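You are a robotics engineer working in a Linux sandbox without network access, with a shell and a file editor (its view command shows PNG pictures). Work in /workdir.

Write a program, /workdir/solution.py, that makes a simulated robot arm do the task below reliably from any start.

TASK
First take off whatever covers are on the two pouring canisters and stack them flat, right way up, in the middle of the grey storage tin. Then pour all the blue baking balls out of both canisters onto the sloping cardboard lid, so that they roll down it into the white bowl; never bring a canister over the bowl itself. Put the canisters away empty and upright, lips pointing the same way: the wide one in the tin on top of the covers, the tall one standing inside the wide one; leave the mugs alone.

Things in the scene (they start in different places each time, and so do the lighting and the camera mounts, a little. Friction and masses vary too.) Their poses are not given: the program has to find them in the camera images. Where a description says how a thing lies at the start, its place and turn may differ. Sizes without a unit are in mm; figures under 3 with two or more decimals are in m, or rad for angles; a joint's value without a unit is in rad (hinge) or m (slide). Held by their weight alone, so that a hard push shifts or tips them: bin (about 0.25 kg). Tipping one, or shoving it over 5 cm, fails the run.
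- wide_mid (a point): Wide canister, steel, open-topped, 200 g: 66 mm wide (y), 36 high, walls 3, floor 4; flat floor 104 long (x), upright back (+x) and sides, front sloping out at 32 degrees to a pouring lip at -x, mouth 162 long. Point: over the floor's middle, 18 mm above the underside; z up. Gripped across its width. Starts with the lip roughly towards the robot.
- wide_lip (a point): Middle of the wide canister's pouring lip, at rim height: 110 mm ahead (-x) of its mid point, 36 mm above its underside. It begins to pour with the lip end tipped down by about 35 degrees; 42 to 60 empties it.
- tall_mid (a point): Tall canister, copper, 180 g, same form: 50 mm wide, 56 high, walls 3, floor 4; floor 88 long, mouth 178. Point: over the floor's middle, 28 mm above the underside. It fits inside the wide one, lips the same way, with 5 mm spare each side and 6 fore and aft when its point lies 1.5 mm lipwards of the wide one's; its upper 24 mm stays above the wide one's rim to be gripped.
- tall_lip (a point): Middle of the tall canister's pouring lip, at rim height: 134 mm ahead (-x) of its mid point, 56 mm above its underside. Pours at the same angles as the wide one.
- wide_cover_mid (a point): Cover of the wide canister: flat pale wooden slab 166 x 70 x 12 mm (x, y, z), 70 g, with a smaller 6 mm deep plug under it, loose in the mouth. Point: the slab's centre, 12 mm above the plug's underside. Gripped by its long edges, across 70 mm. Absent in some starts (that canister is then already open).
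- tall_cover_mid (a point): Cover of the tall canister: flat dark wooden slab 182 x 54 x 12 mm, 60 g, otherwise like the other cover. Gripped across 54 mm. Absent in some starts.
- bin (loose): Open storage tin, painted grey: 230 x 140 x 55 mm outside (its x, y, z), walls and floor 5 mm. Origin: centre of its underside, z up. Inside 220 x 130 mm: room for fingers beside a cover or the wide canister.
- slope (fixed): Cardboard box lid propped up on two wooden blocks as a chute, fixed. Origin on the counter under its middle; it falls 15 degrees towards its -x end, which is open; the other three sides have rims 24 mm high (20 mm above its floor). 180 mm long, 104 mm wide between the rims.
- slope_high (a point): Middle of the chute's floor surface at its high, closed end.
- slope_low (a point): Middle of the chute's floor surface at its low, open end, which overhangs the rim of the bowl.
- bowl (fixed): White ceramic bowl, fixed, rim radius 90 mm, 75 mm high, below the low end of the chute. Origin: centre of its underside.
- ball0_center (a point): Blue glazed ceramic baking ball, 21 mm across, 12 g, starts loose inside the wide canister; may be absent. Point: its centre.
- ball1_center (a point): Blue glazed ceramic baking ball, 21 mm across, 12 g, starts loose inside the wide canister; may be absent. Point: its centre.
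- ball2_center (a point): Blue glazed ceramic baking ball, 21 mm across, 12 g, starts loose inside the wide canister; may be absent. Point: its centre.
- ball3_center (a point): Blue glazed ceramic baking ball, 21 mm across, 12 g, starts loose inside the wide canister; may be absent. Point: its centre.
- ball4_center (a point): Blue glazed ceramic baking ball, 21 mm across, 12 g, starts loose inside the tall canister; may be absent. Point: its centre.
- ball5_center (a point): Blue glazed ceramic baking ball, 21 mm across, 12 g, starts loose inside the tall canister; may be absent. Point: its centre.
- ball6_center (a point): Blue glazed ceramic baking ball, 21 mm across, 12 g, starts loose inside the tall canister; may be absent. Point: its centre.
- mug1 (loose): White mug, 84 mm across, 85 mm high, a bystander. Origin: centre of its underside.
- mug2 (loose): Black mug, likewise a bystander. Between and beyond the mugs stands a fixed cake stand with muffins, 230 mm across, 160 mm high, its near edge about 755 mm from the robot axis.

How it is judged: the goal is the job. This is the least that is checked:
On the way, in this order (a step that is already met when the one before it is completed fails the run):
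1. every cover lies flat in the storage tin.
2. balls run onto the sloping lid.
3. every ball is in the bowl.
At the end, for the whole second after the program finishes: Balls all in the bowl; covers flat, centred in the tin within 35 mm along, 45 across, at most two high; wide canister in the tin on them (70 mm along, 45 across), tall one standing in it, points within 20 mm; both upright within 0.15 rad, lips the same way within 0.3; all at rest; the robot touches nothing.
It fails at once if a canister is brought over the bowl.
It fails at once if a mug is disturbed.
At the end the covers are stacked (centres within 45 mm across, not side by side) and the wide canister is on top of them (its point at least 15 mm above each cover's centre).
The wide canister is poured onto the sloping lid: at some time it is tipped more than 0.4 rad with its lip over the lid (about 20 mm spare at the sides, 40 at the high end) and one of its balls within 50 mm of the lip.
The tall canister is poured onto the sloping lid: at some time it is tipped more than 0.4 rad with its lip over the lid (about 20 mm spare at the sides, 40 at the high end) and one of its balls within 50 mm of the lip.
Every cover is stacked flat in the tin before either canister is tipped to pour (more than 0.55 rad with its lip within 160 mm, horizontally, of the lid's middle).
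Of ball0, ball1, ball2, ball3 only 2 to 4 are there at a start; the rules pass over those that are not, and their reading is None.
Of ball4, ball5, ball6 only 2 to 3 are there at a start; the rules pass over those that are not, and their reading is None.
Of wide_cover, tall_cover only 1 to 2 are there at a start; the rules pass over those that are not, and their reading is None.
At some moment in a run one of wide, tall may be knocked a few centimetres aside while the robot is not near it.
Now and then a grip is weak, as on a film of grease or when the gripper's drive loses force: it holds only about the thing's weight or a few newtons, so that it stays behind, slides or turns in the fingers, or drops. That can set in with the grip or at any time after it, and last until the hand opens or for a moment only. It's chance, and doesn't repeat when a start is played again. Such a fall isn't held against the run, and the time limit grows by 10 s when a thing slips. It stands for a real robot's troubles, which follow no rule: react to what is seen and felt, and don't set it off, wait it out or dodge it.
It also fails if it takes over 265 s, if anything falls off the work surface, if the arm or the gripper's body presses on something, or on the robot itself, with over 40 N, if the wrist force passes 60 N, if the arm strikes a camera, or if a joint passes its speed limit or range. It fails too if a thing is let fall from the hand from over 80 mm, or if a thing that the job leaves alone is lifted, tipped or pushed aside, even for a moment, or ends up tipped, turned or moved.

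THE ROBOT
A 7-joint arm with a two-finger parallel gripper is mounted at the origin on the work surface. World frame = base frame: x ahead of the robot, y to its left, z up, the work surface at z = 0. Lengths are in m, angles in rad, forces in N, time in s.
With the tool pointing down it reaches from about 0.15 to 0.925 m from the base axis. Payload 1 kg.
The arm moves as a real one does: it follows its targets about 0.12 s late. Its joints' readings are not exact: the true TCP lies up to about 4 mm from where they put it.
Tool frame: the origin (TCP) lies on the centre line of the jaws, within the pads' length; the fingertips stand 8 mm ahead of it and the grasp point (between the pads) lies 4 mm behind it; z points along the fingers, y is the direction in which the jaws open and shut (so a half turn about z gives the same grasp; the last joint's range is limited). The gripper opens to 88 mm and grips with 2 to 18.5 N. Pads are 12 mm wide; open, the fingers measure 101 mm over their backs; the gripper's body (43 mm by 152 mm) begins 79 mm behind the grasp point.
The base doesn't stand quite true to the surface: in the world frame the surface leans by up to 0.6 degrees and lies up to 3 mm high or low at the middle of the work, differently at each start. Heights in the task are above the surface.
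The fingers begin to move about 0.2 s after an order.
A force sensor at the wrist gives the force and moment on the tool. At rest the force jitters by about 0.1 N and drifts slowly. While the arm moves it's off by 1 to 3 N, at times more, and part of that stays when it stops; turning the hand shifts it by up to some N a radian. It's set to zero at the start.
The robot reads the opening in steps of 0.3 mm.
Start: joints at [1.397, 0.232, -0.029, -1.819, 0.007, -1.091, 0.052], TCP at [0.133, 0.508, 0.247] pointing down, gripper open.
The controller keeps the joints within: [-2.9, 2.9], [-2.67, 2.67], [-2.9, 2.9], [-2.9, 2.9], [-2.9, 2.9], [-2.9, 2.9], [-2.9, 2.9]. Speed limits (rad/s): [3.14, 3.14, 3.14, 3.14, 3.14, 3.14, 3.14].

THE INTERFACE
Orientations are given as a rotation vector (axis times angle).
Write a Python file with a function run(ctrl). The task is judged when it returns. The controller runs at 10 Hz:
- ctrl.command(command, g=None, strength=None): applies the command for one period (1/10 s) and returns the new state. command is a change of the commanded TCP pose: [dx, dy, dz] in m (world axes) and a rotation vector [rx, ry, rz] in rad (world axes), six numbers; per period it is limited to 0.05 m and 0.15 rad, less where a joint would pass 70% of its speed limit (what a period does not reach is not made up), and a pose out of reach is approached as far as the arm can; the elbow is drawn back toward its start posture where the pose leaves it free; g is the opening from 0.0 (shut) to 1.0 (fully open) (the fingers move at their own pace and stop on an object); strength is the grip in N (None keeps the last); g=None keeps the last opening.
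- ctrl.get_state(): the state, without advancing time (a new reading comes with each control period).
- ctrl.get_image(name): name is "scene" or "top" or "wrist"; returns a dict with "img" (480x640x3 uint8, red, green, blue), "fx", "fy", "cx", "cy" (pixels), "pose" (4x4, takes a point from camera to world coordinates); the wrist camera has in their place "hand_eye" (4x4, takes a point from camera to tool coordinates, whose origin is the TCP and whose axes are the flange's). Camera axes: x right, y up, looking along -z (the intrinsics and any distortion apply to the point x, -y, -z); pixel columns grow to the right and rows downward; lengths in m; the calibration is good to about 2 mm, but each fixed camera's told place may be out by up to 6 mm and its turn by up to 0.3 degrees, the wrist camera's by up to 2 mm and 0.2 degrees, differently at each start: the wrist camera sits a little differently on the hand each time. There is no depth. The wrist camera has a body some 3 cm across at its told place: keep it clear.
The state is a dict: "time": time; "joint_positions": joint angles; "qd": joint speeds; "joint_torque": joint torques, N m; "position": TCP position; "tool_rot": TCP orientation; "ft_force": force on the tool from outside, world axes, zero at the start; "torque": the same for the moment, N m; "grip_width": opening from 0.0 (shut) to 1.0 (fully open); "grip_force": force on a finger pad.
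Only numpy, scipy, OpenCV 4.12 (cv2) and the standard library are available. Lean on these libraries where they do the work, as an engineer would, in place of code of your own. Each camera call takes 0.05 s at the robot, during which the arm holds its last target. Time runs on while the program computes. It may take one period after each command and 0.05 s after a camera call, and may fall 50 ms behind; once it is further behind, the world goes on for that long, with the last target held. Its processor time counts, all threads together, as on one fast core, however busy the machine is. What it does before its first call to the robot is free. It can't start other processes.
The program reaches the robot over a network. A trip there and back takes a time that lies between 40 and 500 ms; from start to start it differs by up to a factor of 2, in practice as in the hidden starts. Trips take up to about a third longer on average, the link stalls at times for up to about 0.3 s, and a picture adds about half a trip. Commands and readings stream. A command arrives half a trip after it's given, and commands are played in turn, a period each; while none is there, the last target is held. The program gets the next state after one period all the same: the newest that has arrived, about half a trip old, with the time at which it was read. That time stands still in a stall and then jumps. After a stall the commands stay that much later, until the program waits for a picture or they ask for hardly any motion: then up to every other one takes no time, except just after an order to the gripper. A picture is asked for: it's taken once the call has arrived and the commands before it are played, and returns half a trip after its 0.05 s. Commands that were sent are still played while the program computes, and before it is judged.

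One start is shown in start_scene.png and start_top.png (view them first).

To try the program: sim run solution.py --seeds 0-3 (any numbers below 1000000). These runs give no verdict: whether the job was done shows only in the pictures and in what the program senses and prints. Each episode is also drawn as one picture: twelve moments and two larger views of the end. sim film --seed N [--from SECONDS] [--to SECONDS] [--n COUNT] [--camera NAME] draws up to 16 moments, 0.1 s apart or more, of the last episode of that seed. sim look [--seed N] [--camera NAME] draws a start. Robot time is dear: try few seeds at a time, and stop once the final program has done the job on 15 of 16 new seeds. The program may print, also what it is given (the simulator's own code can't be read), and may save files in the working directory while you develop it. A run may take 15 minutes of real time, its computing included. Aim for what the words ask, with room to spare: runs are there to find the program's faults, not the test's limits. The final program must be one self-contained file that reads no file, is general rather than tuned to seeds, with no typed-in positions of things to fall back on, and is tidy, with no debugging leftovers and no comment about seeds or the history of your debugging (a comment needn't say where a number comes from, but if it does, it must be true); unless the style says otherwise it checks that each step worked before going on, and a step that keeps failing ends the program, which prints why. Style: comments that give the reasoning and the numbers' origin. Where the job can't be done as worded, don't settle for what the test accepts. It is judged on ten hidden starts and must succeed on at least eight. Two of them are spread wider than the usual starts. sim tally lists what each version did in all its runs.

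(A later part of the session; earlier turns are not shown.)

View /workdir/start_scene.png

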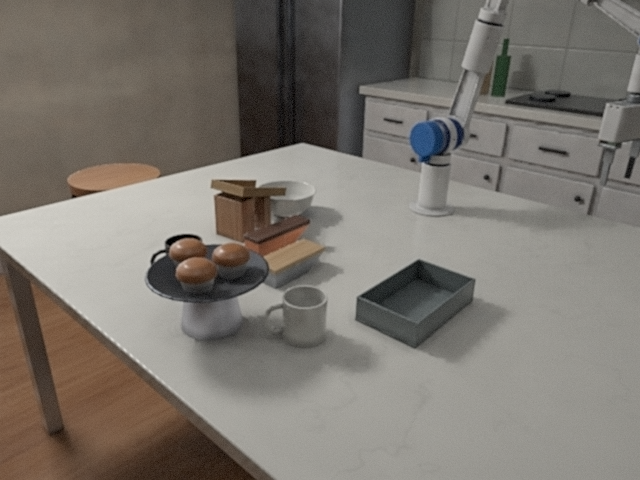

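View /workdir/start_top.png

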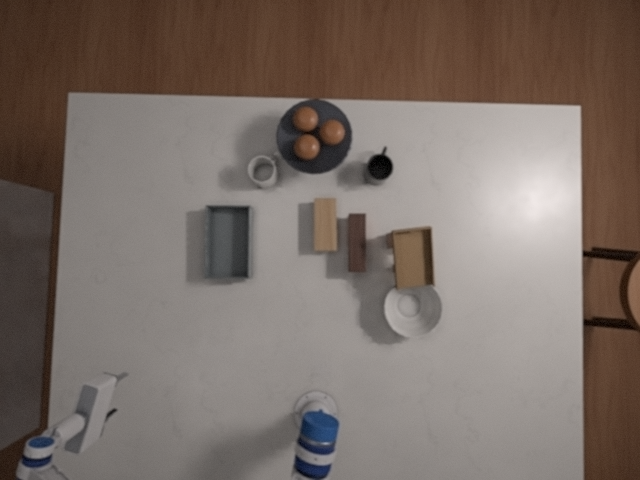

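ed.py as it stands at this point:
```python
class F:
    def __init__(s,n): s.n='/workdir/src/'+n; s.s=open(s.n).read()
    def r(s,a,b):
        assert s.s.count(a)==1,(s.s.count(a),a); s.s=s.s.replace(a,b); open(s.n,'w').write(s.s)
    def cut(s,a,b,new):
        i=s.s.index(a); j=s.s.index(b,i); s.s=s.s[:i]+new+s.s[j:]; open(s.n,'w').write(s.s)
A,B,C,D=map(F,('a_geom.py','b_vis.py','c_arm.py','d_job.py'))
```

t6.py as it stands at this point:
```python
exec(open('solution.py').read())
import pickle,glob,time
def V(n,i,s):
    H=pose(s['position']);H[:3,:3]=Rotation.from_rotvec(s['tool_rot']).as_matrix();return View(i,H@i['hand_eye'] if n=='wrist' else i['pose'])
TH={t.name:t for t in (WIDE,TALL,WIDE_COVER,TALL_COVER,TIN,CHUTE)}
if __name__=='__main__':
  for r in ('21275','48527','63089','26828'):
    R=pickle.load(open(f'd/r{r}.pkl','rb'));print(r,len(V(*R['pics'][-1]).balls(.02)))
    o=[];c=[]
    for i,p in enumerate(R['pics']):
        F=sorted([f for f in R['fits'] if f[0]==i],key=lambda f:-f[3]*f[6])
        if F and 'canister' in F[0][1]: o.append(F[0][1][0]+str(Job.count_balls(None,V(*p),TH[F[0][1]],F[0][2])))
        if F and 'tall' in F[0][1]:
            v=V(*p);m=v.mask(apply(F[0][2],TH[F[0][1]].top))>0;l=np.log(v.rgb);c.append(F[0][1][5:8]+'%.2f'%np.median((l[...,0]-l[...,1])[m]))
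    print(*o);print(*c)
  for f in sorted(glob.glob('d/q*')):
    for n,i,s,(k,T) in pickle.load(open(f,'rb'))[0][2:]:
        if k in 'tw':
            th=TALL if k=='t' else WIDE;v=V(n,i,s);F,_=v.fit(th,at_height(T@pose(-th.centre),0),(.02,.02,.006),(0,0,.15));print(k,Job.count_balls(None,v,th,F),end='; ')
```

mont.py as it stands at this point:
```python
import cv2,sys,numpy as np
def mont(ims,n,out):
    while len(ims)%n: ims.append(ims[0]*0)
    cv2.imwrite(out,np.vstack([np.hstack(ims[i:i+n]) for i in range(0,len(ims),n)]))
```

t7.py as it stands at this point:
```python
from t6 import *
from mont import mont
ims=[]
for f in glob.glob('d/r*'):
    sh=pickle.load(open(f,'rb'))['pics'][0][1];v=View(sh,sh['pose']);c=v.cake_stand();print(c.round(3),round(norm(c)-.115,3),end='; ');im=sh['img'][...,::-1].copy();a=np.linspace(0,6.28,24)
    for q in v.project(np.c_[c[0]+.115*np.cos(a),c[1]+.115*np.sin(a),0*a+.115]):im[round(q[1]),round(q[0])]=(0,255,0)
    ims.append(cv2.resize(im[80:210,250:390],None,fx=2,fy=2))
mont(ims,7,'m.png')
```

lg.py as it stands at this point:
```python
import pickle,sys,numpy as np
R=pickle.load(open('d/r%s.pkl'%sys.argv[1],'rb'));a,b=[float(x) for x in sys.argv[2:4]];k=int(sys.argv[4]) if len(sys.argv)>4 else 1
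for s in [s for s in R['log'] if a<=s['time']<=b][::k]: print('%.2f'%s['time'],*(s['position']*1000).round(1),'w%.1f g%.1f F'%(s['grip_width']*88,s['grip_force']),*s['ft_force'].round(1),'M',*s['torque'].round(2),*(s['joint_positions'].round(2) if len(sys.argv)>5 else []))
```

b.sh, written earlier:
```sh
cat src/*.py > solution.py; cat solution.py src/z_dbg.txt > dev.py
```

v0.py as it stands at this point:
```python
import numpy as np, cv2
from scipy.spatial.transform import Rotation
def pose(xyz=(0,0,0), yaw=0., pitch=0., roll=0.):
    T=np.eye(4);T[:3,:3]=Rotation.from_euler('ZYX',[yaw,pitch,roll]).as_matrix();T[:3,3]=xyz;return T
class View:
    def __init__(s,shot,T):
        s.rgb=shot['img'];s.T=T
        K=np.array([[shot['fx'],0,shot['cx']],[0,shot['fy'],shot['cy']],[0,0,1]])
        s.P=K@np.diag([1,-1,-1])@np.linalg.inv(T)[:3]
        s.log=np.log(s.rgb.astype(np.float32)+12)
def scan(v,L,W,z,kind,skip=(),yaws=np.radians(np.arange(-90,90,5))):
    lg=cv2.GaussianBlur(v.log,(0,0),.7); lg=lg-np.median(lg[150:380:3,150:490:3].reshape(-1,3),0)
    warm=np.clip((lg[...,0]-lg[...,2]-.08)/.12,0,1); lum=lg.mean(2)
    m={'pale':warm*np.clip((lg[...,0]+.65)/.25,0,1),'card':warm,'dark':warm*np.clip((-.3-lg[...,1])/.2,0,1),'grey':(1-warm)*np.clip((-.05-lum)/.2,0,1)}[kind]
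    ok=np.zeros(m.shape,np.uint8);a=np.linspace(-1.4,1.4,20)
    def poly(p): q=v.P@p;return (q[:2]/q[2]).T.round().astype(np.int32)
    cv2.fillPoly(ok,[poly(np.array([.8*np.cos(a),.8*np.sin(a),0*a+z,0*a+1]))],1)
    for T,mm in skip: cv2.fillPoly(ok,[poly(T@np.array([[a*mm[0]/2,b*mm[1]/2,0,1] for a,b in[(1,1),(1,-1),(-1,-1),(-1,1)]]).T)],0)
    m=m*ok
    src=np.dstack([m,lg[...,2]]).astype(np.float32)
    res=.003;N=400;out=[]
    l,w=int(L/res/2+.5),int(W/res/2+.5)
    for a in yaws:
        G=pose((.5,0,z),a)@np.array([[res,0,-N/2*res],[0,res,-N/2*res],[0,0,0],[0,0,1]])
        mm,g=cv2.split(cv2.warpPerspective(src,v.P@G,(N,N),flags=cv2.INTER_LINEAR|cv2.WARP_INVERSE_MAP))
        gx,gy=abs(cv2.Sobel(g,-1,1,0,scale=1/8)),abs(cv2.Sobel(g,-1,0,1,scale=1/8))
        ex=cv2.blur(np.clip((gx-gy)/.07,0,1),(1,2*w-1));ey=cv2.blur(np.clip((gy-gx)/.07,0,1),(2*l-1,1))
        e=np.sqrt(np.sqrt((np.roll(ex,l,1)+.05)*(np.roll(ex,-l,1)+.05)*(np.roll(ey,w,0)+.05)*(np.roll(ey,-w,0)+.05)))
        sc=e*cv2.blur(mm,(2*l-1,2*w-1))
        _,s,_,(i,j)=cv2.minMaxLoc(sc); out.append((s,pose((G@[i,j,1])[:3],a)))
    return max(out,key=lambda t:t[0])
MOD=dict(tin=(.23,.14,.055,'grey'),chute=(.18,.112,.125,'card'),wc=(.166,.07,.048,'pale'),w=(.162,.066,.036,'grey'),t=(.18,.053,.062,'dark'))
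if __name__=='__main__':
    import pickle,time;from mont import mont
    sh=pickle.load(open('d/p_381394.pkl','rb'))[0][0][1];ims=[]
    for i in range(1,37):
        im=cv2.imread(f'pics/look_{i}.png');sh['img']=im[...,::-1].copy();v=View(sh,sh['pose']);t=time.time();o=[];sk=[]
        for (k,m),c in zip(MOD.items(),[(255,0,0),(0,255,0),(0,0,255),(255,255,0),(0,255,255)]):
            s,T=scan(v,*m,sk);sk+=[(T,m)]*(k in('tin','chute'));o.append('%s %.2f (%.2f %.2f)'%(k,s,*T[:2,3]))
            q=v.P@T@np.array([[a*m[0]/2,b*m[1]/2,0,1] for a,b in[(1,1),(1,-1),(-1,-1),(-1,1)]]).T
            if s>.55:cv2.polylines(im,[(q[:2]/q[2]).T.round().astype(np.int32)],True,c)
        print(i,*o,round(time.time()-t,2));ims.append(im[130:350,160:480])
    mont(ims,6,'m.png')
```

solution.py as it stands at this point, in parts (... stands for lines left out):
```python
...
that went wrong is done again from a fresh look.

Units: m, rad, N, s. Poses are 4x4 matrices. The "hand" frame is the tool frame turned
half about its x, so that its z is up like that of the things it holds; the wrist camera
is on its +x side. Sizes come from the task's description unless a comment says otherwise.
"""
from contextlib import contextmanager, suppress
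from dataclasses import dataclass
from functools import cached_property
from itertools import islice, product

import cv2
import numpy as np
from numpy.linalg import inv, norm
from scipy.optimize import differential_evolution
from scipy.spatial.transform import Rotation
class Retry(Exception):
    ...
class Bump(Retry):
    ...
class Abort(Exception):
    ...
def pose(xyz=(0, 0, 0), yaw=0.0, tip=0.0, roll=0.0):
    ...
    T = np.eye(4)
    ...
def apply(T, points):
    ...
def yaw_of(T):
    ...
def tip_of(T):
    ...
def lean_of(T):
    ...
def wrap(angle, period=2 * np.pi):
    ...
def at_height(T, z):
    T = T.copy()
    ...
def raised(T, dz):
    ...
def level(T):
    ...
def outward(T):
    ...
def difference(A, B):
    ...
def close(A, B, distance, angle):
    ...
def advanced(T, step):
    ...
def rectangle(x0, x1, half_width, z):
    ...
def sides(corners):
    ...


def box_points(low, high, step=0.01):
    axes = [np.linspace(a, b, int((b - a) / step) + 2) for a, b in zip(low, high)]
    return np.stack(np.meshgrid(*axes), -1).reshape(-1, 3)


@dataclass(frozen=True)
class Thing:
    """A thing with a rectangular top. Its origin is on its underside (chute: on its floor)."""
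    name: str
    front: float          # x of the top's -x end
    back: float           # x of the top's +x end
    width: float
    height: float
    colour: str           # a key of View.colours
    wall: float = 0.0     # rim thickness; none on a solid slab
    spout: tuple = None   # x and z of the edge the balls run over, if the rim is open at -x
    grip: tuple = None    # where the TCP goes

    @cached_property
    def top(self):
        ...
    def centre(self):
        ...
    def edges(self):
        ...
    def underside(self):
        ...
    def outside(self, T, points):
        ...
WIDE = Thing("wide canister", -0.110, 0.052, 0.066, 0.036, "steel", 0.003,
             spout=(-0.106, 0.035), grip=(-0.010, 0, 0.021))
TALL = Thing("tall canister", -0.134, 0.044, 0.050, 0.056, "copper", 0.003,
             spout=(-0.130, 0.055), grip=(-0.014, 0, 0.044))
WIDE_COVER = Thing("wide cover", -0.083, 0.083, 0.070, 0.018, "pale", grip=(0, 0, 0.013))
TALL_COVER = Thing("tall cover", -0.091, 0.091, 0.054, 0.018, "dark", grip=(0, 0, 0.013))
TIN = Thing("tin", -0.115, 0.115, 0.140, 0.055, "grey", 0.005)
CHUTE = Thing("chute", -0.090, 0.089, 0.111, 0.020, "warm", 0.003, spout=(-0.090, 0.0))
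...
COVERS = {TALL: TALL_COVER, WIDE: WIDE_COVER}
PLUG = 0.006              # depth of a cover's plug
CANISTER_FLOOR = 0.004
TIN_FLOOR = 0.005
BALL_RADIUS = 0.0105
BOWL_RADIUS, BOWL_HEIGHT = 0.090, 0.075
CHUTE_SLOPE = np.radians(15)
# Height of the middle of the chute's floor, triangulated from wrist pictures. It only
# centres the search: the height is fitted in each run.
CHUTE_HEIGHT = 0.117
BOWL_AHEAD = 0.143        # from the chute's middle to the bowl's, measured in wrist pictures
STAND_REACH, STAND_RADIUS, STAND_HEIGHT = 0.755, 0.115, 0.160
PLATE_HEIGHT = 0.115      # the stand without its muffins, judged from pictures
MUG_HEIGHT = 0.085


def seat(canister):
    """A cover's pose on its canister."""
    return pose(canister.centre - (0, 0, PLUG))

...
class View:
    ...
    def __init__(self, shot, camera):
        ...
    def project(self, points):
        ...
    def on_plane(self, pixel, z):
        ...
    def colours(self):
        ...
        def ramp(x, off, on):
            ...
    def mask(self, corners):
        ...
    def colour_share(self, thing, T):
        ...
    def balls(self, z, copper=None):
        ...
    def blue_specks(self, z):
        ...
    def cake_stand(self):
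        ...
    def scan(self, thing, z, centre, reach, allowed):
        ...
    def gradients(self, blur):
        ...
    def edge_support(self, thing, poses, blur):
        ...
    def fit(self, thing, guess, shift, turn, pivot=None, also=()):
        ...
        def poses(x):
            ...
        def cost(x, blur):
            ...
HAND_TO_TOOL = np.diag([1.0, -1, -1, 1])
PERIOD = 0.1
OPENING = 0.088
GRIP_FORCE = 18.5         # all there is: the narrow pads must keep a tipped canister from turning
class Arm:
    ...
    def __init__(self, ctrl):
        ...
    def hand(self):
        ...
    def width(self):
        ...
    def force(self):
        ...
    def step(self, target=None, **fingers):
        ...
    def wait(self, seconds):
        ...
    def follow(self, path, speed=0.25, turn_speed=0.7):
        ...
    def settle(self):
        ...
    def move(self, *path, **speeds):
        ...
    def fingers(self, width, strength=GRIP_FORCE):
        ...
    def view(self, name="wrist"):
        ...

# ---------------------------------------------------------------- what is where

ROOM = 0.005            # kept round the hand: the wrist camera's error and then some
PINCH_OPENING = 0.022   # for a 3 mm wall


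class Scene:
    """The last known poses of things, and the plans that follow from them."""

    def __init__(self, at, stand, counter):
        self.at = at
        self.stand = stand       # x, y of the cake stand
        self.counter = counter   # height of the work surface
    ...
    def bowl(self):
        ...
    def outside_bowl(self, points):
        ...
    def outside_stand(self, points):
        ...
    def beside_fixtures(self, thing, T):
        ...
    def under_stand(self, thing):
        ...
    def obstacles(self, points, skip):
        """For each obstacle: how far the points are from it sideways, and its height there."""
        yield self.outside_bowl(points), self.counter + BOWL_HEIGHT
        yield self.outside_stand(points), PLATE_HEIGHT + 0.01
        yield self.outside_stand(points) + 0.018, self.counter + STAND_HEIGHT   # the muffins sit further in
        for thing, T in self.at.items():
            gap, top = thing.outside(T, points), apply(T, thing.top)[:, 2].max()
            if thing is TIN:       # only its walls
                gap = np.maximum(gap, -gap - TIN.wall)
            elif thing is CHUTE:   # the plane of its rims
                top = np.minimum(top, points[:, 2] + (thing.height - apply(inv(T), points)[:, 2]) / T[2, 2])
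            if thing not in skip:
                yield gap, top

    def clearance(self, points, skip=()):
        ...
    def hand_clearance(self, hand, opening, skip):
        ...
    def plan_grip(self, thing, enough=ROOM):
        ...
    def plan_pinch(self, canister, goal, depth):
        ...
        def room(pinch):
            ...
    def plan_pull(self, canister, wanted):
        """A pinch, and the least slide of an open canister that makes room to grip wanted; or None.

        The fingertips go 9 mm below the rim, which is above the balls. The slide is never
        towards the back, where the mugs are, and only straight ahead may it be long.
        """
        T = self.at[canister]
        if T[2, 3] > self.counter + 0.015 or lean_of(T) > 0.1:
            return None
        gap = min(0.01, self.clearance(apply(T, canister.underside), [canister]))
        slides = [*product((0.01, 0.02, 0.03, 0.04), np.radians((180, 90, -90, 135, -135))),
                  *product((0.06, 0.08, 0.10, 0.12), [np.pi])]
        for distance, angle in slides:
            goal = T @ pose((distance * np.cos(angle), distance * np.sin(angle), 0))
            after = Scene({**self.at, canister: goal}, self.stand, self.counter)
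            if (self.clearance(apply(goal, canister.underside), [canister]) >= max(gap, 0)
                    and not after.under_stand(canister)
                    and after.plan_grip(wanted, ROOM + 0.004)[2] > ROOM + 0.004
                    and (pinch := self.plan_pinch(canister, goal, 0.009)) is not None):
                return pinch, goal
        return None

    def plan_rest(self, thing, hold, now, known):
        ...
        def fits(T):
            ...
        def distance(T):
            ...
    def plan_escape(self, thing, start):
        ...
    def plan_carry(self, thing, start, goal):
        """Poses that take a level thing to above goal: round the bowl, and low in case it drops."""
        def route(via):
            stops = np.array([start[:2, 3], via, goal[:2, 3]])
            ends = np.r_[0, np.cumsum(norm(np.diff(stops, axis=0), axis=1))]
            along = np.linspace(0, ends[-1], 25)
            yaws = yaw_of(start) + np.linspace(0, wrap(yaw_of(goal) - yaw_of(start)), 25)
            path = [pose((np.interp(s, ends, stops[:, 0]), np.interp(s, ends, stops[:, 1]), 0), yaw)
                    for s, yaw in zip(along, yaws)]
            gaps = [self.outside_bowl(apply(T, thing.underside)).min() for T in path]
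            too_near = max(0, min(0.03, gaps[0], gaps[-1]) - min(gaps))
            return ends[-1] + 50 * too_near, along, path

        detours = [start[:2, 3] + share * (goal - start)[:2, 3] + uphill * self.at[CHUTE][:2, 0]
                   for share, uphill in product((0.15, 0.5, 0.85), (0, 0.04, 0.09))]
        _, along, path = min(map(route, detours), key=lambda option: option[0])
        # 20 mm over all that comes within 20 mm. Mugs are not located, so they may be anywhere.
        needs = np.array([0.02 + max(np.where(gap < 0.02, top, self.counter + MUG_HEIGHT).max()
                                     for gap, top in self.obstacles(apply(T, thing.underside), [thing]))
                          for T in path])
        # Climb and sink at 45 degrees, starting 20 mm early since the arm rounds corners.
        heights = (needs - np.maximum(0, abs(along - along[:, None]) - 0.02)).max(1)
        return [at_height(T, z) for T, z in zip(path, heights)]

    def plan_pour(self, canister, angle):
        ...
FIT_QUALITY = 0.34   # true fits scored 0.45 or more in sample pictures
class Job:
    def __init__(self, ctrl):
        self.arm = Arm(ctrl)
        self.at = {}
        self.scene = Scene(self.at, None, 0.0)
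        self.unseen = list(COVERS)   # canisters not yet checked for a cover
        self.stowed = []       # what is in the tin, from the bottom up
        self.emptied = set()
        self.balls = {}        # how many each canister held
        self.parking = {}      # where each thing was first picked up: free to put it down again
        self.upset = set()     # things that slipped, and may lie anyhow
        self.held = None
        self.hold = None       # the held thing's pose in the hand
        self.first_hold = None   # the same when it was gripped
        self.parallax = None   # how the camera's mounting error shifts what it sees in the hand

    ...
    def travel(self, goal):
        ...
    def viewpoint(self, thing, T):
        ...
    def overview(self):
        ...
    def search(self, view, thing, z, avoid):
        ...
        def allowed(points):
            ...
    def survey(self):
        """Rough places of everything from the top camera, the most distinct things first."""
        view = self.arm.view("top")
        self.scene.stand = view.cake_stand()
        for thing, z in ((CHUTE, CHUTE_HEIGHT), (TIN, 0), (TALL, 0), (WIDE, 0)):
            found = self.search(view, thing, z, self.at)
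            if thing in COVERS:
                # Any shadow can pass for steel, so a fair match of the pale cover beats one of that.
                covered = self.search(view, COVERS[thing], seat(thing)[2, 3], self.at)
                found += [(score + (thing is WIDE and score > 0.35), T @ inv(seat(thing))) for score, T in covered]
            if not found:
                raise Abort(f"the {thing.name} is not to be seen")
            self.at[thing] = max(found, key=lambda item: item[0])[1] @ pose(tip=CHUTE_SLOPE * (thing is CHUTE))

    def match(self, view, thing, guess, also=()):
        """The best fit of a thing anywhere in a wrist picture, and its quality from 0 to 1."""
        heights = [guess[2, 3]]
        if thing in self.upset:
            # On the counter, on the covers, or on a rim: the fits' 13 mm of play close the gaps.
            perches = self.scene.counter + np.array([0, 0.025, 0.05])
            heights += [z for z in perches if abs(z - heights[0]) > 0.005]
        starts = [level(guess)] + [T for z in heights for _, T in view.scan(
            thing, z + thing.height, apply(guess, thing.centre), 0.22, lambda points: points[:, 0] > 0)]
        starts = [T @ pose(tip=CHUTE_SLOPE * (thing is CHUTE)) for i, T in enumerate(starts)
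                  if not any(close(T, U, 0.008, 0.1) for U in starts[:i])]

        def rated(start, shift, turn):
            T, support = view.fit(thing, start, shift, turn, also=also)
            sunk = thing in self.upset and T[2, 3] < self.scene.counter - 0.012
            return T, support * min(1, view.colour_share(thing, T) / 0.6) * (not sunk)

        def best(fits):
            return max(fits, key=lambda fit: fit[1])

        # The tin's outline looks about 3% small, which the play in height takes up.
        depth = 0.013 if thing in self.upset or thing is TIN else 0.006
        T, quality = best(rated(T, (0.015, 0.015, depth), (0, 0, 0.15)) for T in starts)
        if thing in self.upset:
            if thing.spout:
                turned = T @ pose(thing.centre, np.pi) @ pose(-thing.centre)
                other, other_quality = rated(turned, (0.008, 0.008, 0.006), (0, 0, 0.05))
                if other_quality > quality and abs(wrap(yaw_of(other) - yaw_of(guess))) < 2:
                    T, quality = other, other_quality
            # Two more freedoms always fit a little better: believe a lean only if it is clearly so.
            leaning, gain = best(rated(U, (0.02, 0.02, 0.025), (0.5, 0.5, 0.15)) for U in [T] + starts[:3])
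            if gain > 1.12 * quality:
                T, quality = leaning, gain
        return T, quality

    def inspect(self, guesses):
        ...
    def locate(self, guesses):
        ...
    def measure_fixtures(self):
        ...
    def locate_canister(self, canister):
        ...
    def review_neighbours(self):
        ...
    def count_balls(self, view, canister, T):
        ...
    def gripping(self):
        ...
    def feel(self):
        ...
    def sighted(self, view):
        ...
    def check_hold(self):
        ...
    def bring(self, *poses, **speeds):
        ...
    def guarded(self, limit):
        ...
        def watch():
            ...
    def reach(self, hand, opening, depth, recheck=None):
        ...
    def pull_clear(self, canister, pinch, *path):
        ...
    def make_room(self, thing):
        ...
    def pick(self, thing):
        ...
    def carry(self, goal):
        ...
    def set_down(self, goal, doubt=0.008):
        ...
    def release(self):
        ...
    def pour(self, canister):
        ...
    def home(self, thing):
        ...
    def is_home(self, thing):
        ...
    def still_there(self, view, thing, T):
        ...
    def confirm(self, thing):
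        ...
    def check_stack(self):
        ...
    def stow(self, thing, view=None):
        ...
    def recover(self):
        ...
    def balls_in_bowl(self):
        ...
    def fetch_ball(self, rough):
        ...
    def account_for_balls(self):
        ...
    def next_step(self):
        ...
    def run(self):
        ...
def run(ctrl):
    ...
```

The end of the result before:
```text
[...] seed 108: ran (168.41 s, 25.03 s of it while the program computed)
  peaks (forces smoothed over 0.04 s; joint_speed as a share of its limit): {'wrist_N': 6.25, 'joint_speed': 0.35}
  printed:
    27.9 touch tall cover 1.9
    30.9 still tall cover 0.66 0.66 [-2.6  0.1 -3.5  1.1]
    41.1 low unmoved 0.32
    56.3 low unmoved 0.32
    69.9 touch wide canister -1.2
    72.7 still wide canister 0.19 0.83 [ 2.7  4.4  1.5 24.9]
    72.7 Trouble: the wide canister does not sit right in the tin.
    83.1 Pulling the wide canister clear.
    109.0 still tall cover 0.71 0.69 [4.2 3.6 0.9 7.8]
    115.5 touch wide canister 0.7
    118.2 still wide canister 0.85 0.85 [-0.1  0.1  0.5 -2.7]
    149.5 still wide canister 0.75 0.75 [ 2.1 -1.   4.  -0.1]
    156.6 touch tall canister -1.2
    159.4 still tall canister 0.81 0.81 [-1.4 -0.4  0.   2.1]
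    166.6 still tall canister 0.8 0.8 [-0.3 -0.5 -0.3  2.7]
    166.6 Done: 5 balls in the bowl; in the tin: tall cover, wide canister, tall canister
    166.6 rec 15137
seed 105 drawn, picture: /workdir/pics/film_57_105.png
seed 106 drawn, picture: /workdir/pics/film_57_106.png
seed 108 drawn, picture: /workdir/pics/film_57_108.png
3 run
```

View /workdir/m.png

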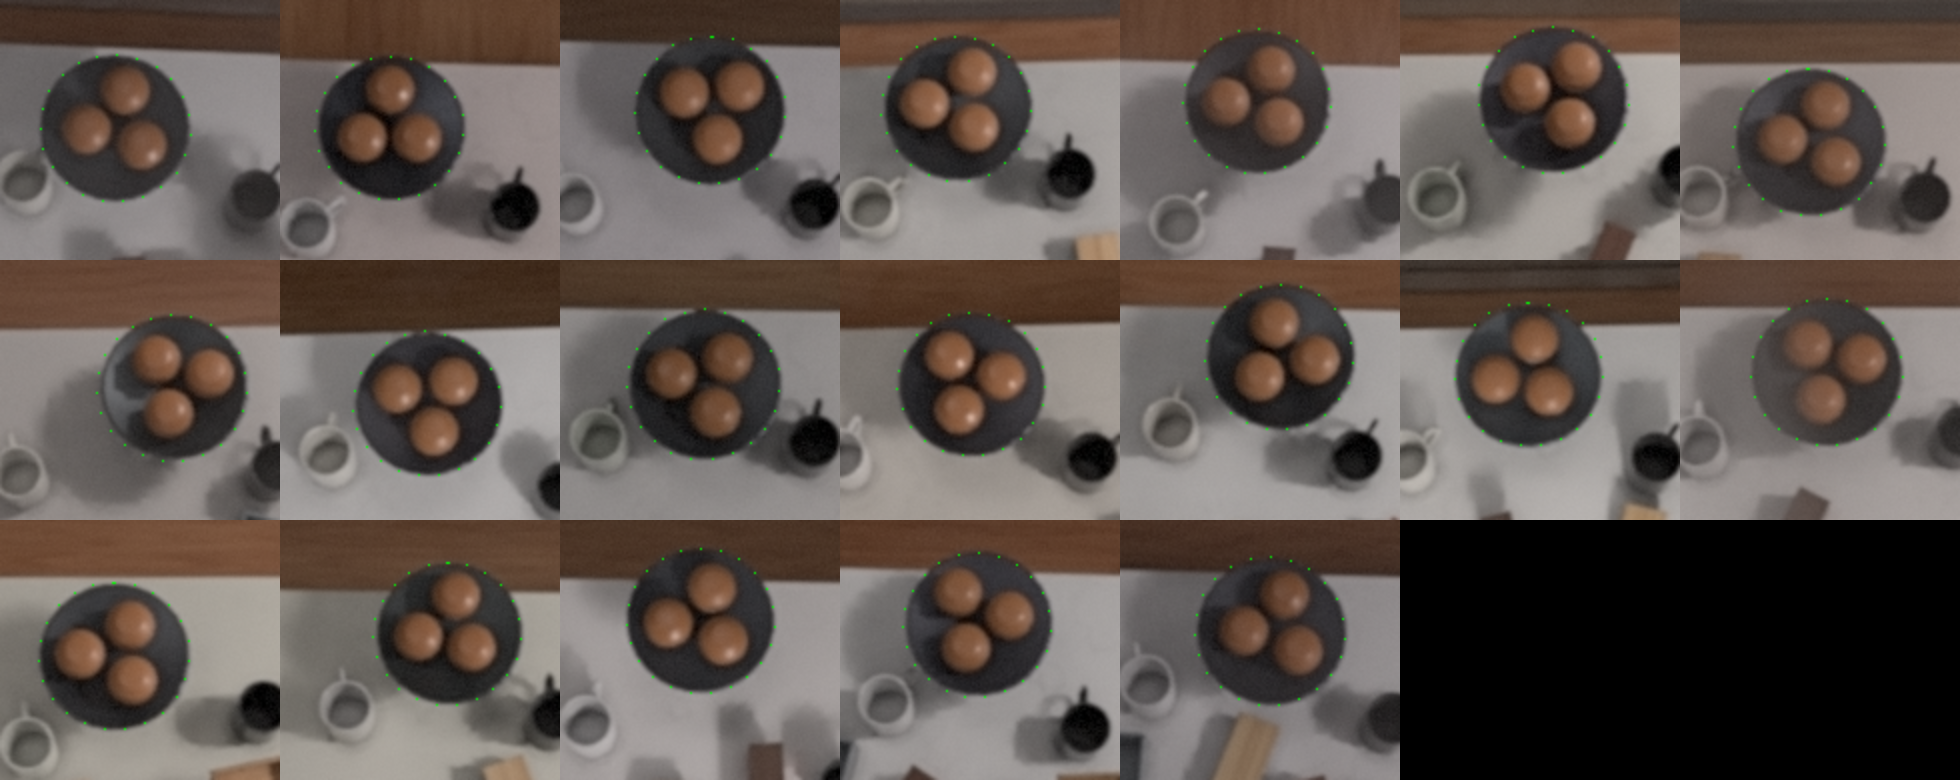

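```bash
cd /workdir; python3 - <<'E'
from ed import *
A.r("MUG_HEIGHT = 0.085","MUG_RADIUS, MUG_HEIGHT = 0.042, 0.085")
B.r('''    def scan''','''    def mugs(self, allowed):
        """The mugs' mouths: white or black, they get brighter outwards all round their rims."""
        x, y = np.meshgrid(np.arange(0.5, 0.95, 0.004), np.arange(-0.5, 0.5, 0.004))
        places = np.dstack([x, y, np.full_like(x, MUG_HEIGHT)])
        shade = np.log(cv2.GaussianBlur(self.rgb[..., 1], (0, 0), 0.7))
        angles = np.radians(np.arange(0, 360, 15))
        spokes = np.c_[np.cos(angles), np.sin(angles), 0 * angles]

        def ring(radius):
            return np.array([cv2.remap(shade, self.project(places + radius * spoke).astype(np.float32),
                                       None, cv2.INTER_LINEAR) for spoke in spokes])

        rise = ring(MUG_RADIUS) - ring(MUG_RADIUS - 0.008)
        score = (rise / (abs(rise) + 0.05)).mean(0) * allowed(places)
        found = []
        while len(found) < 2 and score.max() > 0.45:
            found.append(places.reshape(-1, 3)[score.argmax(), :2])
            score[norm(places[..., :2] - found[-1], axis=-1) < 2 * MUG_RADIUS] = 0
        return found

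    def scan''')
D.cut("class Scene:","    @property\n    def bowl",'''@dataclass
class Scene:
    """The last known poses of things, and the plans that follow from them."""
    at: dict
    stand: np.ndarray = None   # x, y of the cake stand
    mugs: list = ()            # x, y of those that were made out
    counter: float = 0.0       # height of the work surface

''')
A.r("import dataclass","import dataclass, replace")
D.r("Scene({**self.at, canister: goal}, self.stand, self.counter)","replace(self, at={**self.at, canister: goal})")
D.r("Scene(self.at, None, 0.0)","Scene(self.at)")
D.r('''        for thing, T in self.at.items():
            gap, top''','''        for mug in self.mugs:
            yield norm(points[:, :2] - mug, axis=1) - MUG_RADIUS - 0.004, self.counter + MUG_HEIGHT
        for thing, T in self.at.items():
            gap, top''')
D.r("Mugs are not located, so they may be anywhere.","Always over mug height, for their handles' sake.")
D.r('''(thing is CHUTE))

    def match''','''(thing is CHUTE))
        self.scene.mugs = view.mugs(lambda points: (self.scene.outside_stand(points) > 0) & np.all(
            [thing.outside(T, points) > 0.03 for thing, T in self.at.items()], 0))

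    def match''')
E
sh b.sh; cat > t7.py <<'E'
from t6 import *
from mont import mont
ims=[];a=np.linspace(0,6.28,24)
def circ(v,im,c,r,z,k=0):
    for q in v.project(np.c_[c[0]+r*np.cos(a),c[1]+r*np.sin(a),0*a+z]):
        if abs(q).max()<2e3:cv2.circle(im,(round(q[0]),round(q[1])),k,(0,255,0),-1)
def sv(v):
    j=Job.__new__(Job);j.at={};j.scene=Scene(j.at);j.arm=type('a',(),dict(view=lambda s,n:v))();j.survey();return j
S=[pickle.load(open(f,'rb'))['pics'][0][1] for f in glob.glob('d/r*')]
S+=[dict(S[0],img=cv2.imread(f'pics/look_{i}.png')[...,::-1].copy()) for i in (5,6,7,8,10,11,13,15,17,18,19,20,22,24,25,26,27,28,29,30)]
for sh in S:
    v=View(sh,sh['pose']);t=time.time();j=sv(v);im=sh['img'][...,::-1].copy()
    for c in j.scene.mugs:circ(v,im,c,.042,.085)
    circ(v,im,j.scene.stand,.115,.115)
    ims.append(cv2.resize(im[90:230,210:430],None,fx=1.4,fy=1.4,interpolation=cv2.INTER_NEAREST))
print(time.time()-t);mont(ims,6,'m.png')
R=pickle.load(open('d/r39309.pkl','rb'));j=sv(V(*R['pics'][0]));ims=[];a=np.linspace(0,6.28,60)
for p in R['pics']:
    if 52<p[2]['time']<74:
        v=V(*p);im=p[1]['img'][...,::-1].copy();circ(v,im,j.scene.stand,.115,.115,2)
        for c in j.scene.mugs:circ(v,im,c,.042,.085,1)
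        ims.append(im)
mont(ims[:3],3,'m2.png')
E
python3 t7.py; python3 lg.py 39309 89 103 6
cat > inj.txt <<'E'

def _t(self):
    self.survey(); self.overview(); s=np.sign(self.scene.bowl[1]); b=np.array([-.06,.18*s,.0105]); View.balls=lambda *a:[b]
    self.travel(pose((*self.scene.bowl, 0.2)))
    try:self.fetch_ball(b)
    except Retry as e:print(e,self.arm.state['joint_positions'].round(2))
    self.recover();self.balls_in_bowl();print(self.arm.state['joint_positions'].round(2));raise Abort('dry run')
Job.run=_t
E
sh b.sh inj.txt; cp dev.py dev_t.py; sh b.sh; sim run dev_t.py --seeds 1,105
```

View /workdir/m.png

View /workdir/m2.png

```text
1.115182638168335
89.03 656.3 -38.3 35.1 w65.8 g18.5 F 0.0 0.1 -2.4 M -0.02 0.03 0.0
90.38 656.9 -38.0 38.2 w65.8 g18.5 F 0.3 -0.1 -2.5 M -0.01 0.03 0.0
90.98 656.5 -38.0 47.2 w65.8 g18.5 F -0.0 -0.2 -2.5 M -0.01 0.03 0.01
91.58 656.8 -38.7 127.5 w65.8 g18.5 F 0.7 0.2 -2.0 M -0.01 0.01 0.0
92.18 656.7 -34.0 167.2 w65.8 g18.5 F 0.9 -0.2 -1.9 M -0.05 0.01 0.0
92.78 642.5 76.4 143.1 w65.8 g18.5 F 0.7 0.8 -2.1 M -0.02 0.05 0.02
93.38 622.2 213.9 136.2 w65.8 g18.5 F 0.2 -0.7 -2.9 M 0.0 0.03 0.0
93.98 607.1 337.3 201.3 w65.8 g18.5 F 0.9 0.0 -2.2 M -0.01 0.03 0.0
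94.58 597.2 412.5 202.5 w65.8 g18.5 F 0.6 -0.1 -2.3 M 0.01 0.04 0.01
95.97 598.1 413.6 196.3 w65.8 g18.5 F 0.5 -0.4 -2.4 M 0.02 0.04 0.0
96.57 598.3 413.2 196.1 w65.8 g18.5 F 0.5 -0.6 -2.2 M 0.01 0.14 0.02
97.17 597.5 413.0 200.4 w65.8 g18.5 F 0.6 -0.7 -2.0 M 0.02 0.25 0.0
97.77 594.5 413.2 204.4 w65.8 g18.5 F 0.7 -0.0 -2.6 M 0.02 0.34 0.01
98.37 591.2 413.6 208.1 w65.8 g18.5 F 0.4 0.0 -2.1 M 0.03 0.42 0.02
98.97 590.7 413.4 207.1 w65.8 g18.5 F 0.6 -0.1 -2.0 M 0.02 0.41 -0.01
99.57 589.4 413.5 207.3 w65.8 g18.5 F 0.5 0.1 -2.1 M 0.01 0.45 0.0
100.17 588.2 413.6 207.6 w65.8 g18.5 F 0.4 -0.4 -2.0 M 0.02 0.45 0.01
100.76 586.9 413.7 208.3 w65.8 g18.5 F 0.6 -0.3 -1.6 M 0.02 0.42 0.0
101.37 585.4 413.8 208.7 w65.8 g18.5 F 0.5 0.1 -1.7 M 0.02 0.46 0.0
101.96 584.0 413.9 209.1 w65.8 g18.5 F 0.3 0.2 -1.7 M 0.03 0.5 0.01
102.57 582.4 414.0 209.6 w65.8 g18.5 F 0.2 -0.2 -1.4 M 0.02 0.5 0.0
seed 1: ran (25.67 s, 1.05 s of it while the program computed)
  peaks (forces smoothed over 0.04 s; joint_speed as a share of its limit): {'wrist_N': 37.55, 'joint_speed': 0.68}
  printed:
    18.1 the hand has met something [ 2.1   0.19 -0.04 -2.75  0.04 -0.2   0.12]
    24.1 [ 1.21  0.14 -0.37 -2.07  0.06 -0.94  0.81]
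    24.1 Stopping: dry run.
    24.1 rec 48527
seed 105: ran (23.42 s, 1.07 s of it while the program computed)
  peaks (forces smoothed over 0.04 s; joint_speed as a share of its limit): {'wrist_N': 57.27, 'joint_speed': 0.65}
  printed:
    16.0 the hand has met something [-1.55  0.22 -0.19 -2.72  0.19 -0.22 -0.04]
    21.8 [-0.82  0.01  0.03 -2.19 -0.   -0.94 -0.7 ]
    21.8 Stopping: dry run.
    21.8 rec 60579
seed 1 drawn, picture: /workdir/pics/film_59_1.png
seed 105 drawn, picture: /workdir/pics/film_59_105.png
2 run
```

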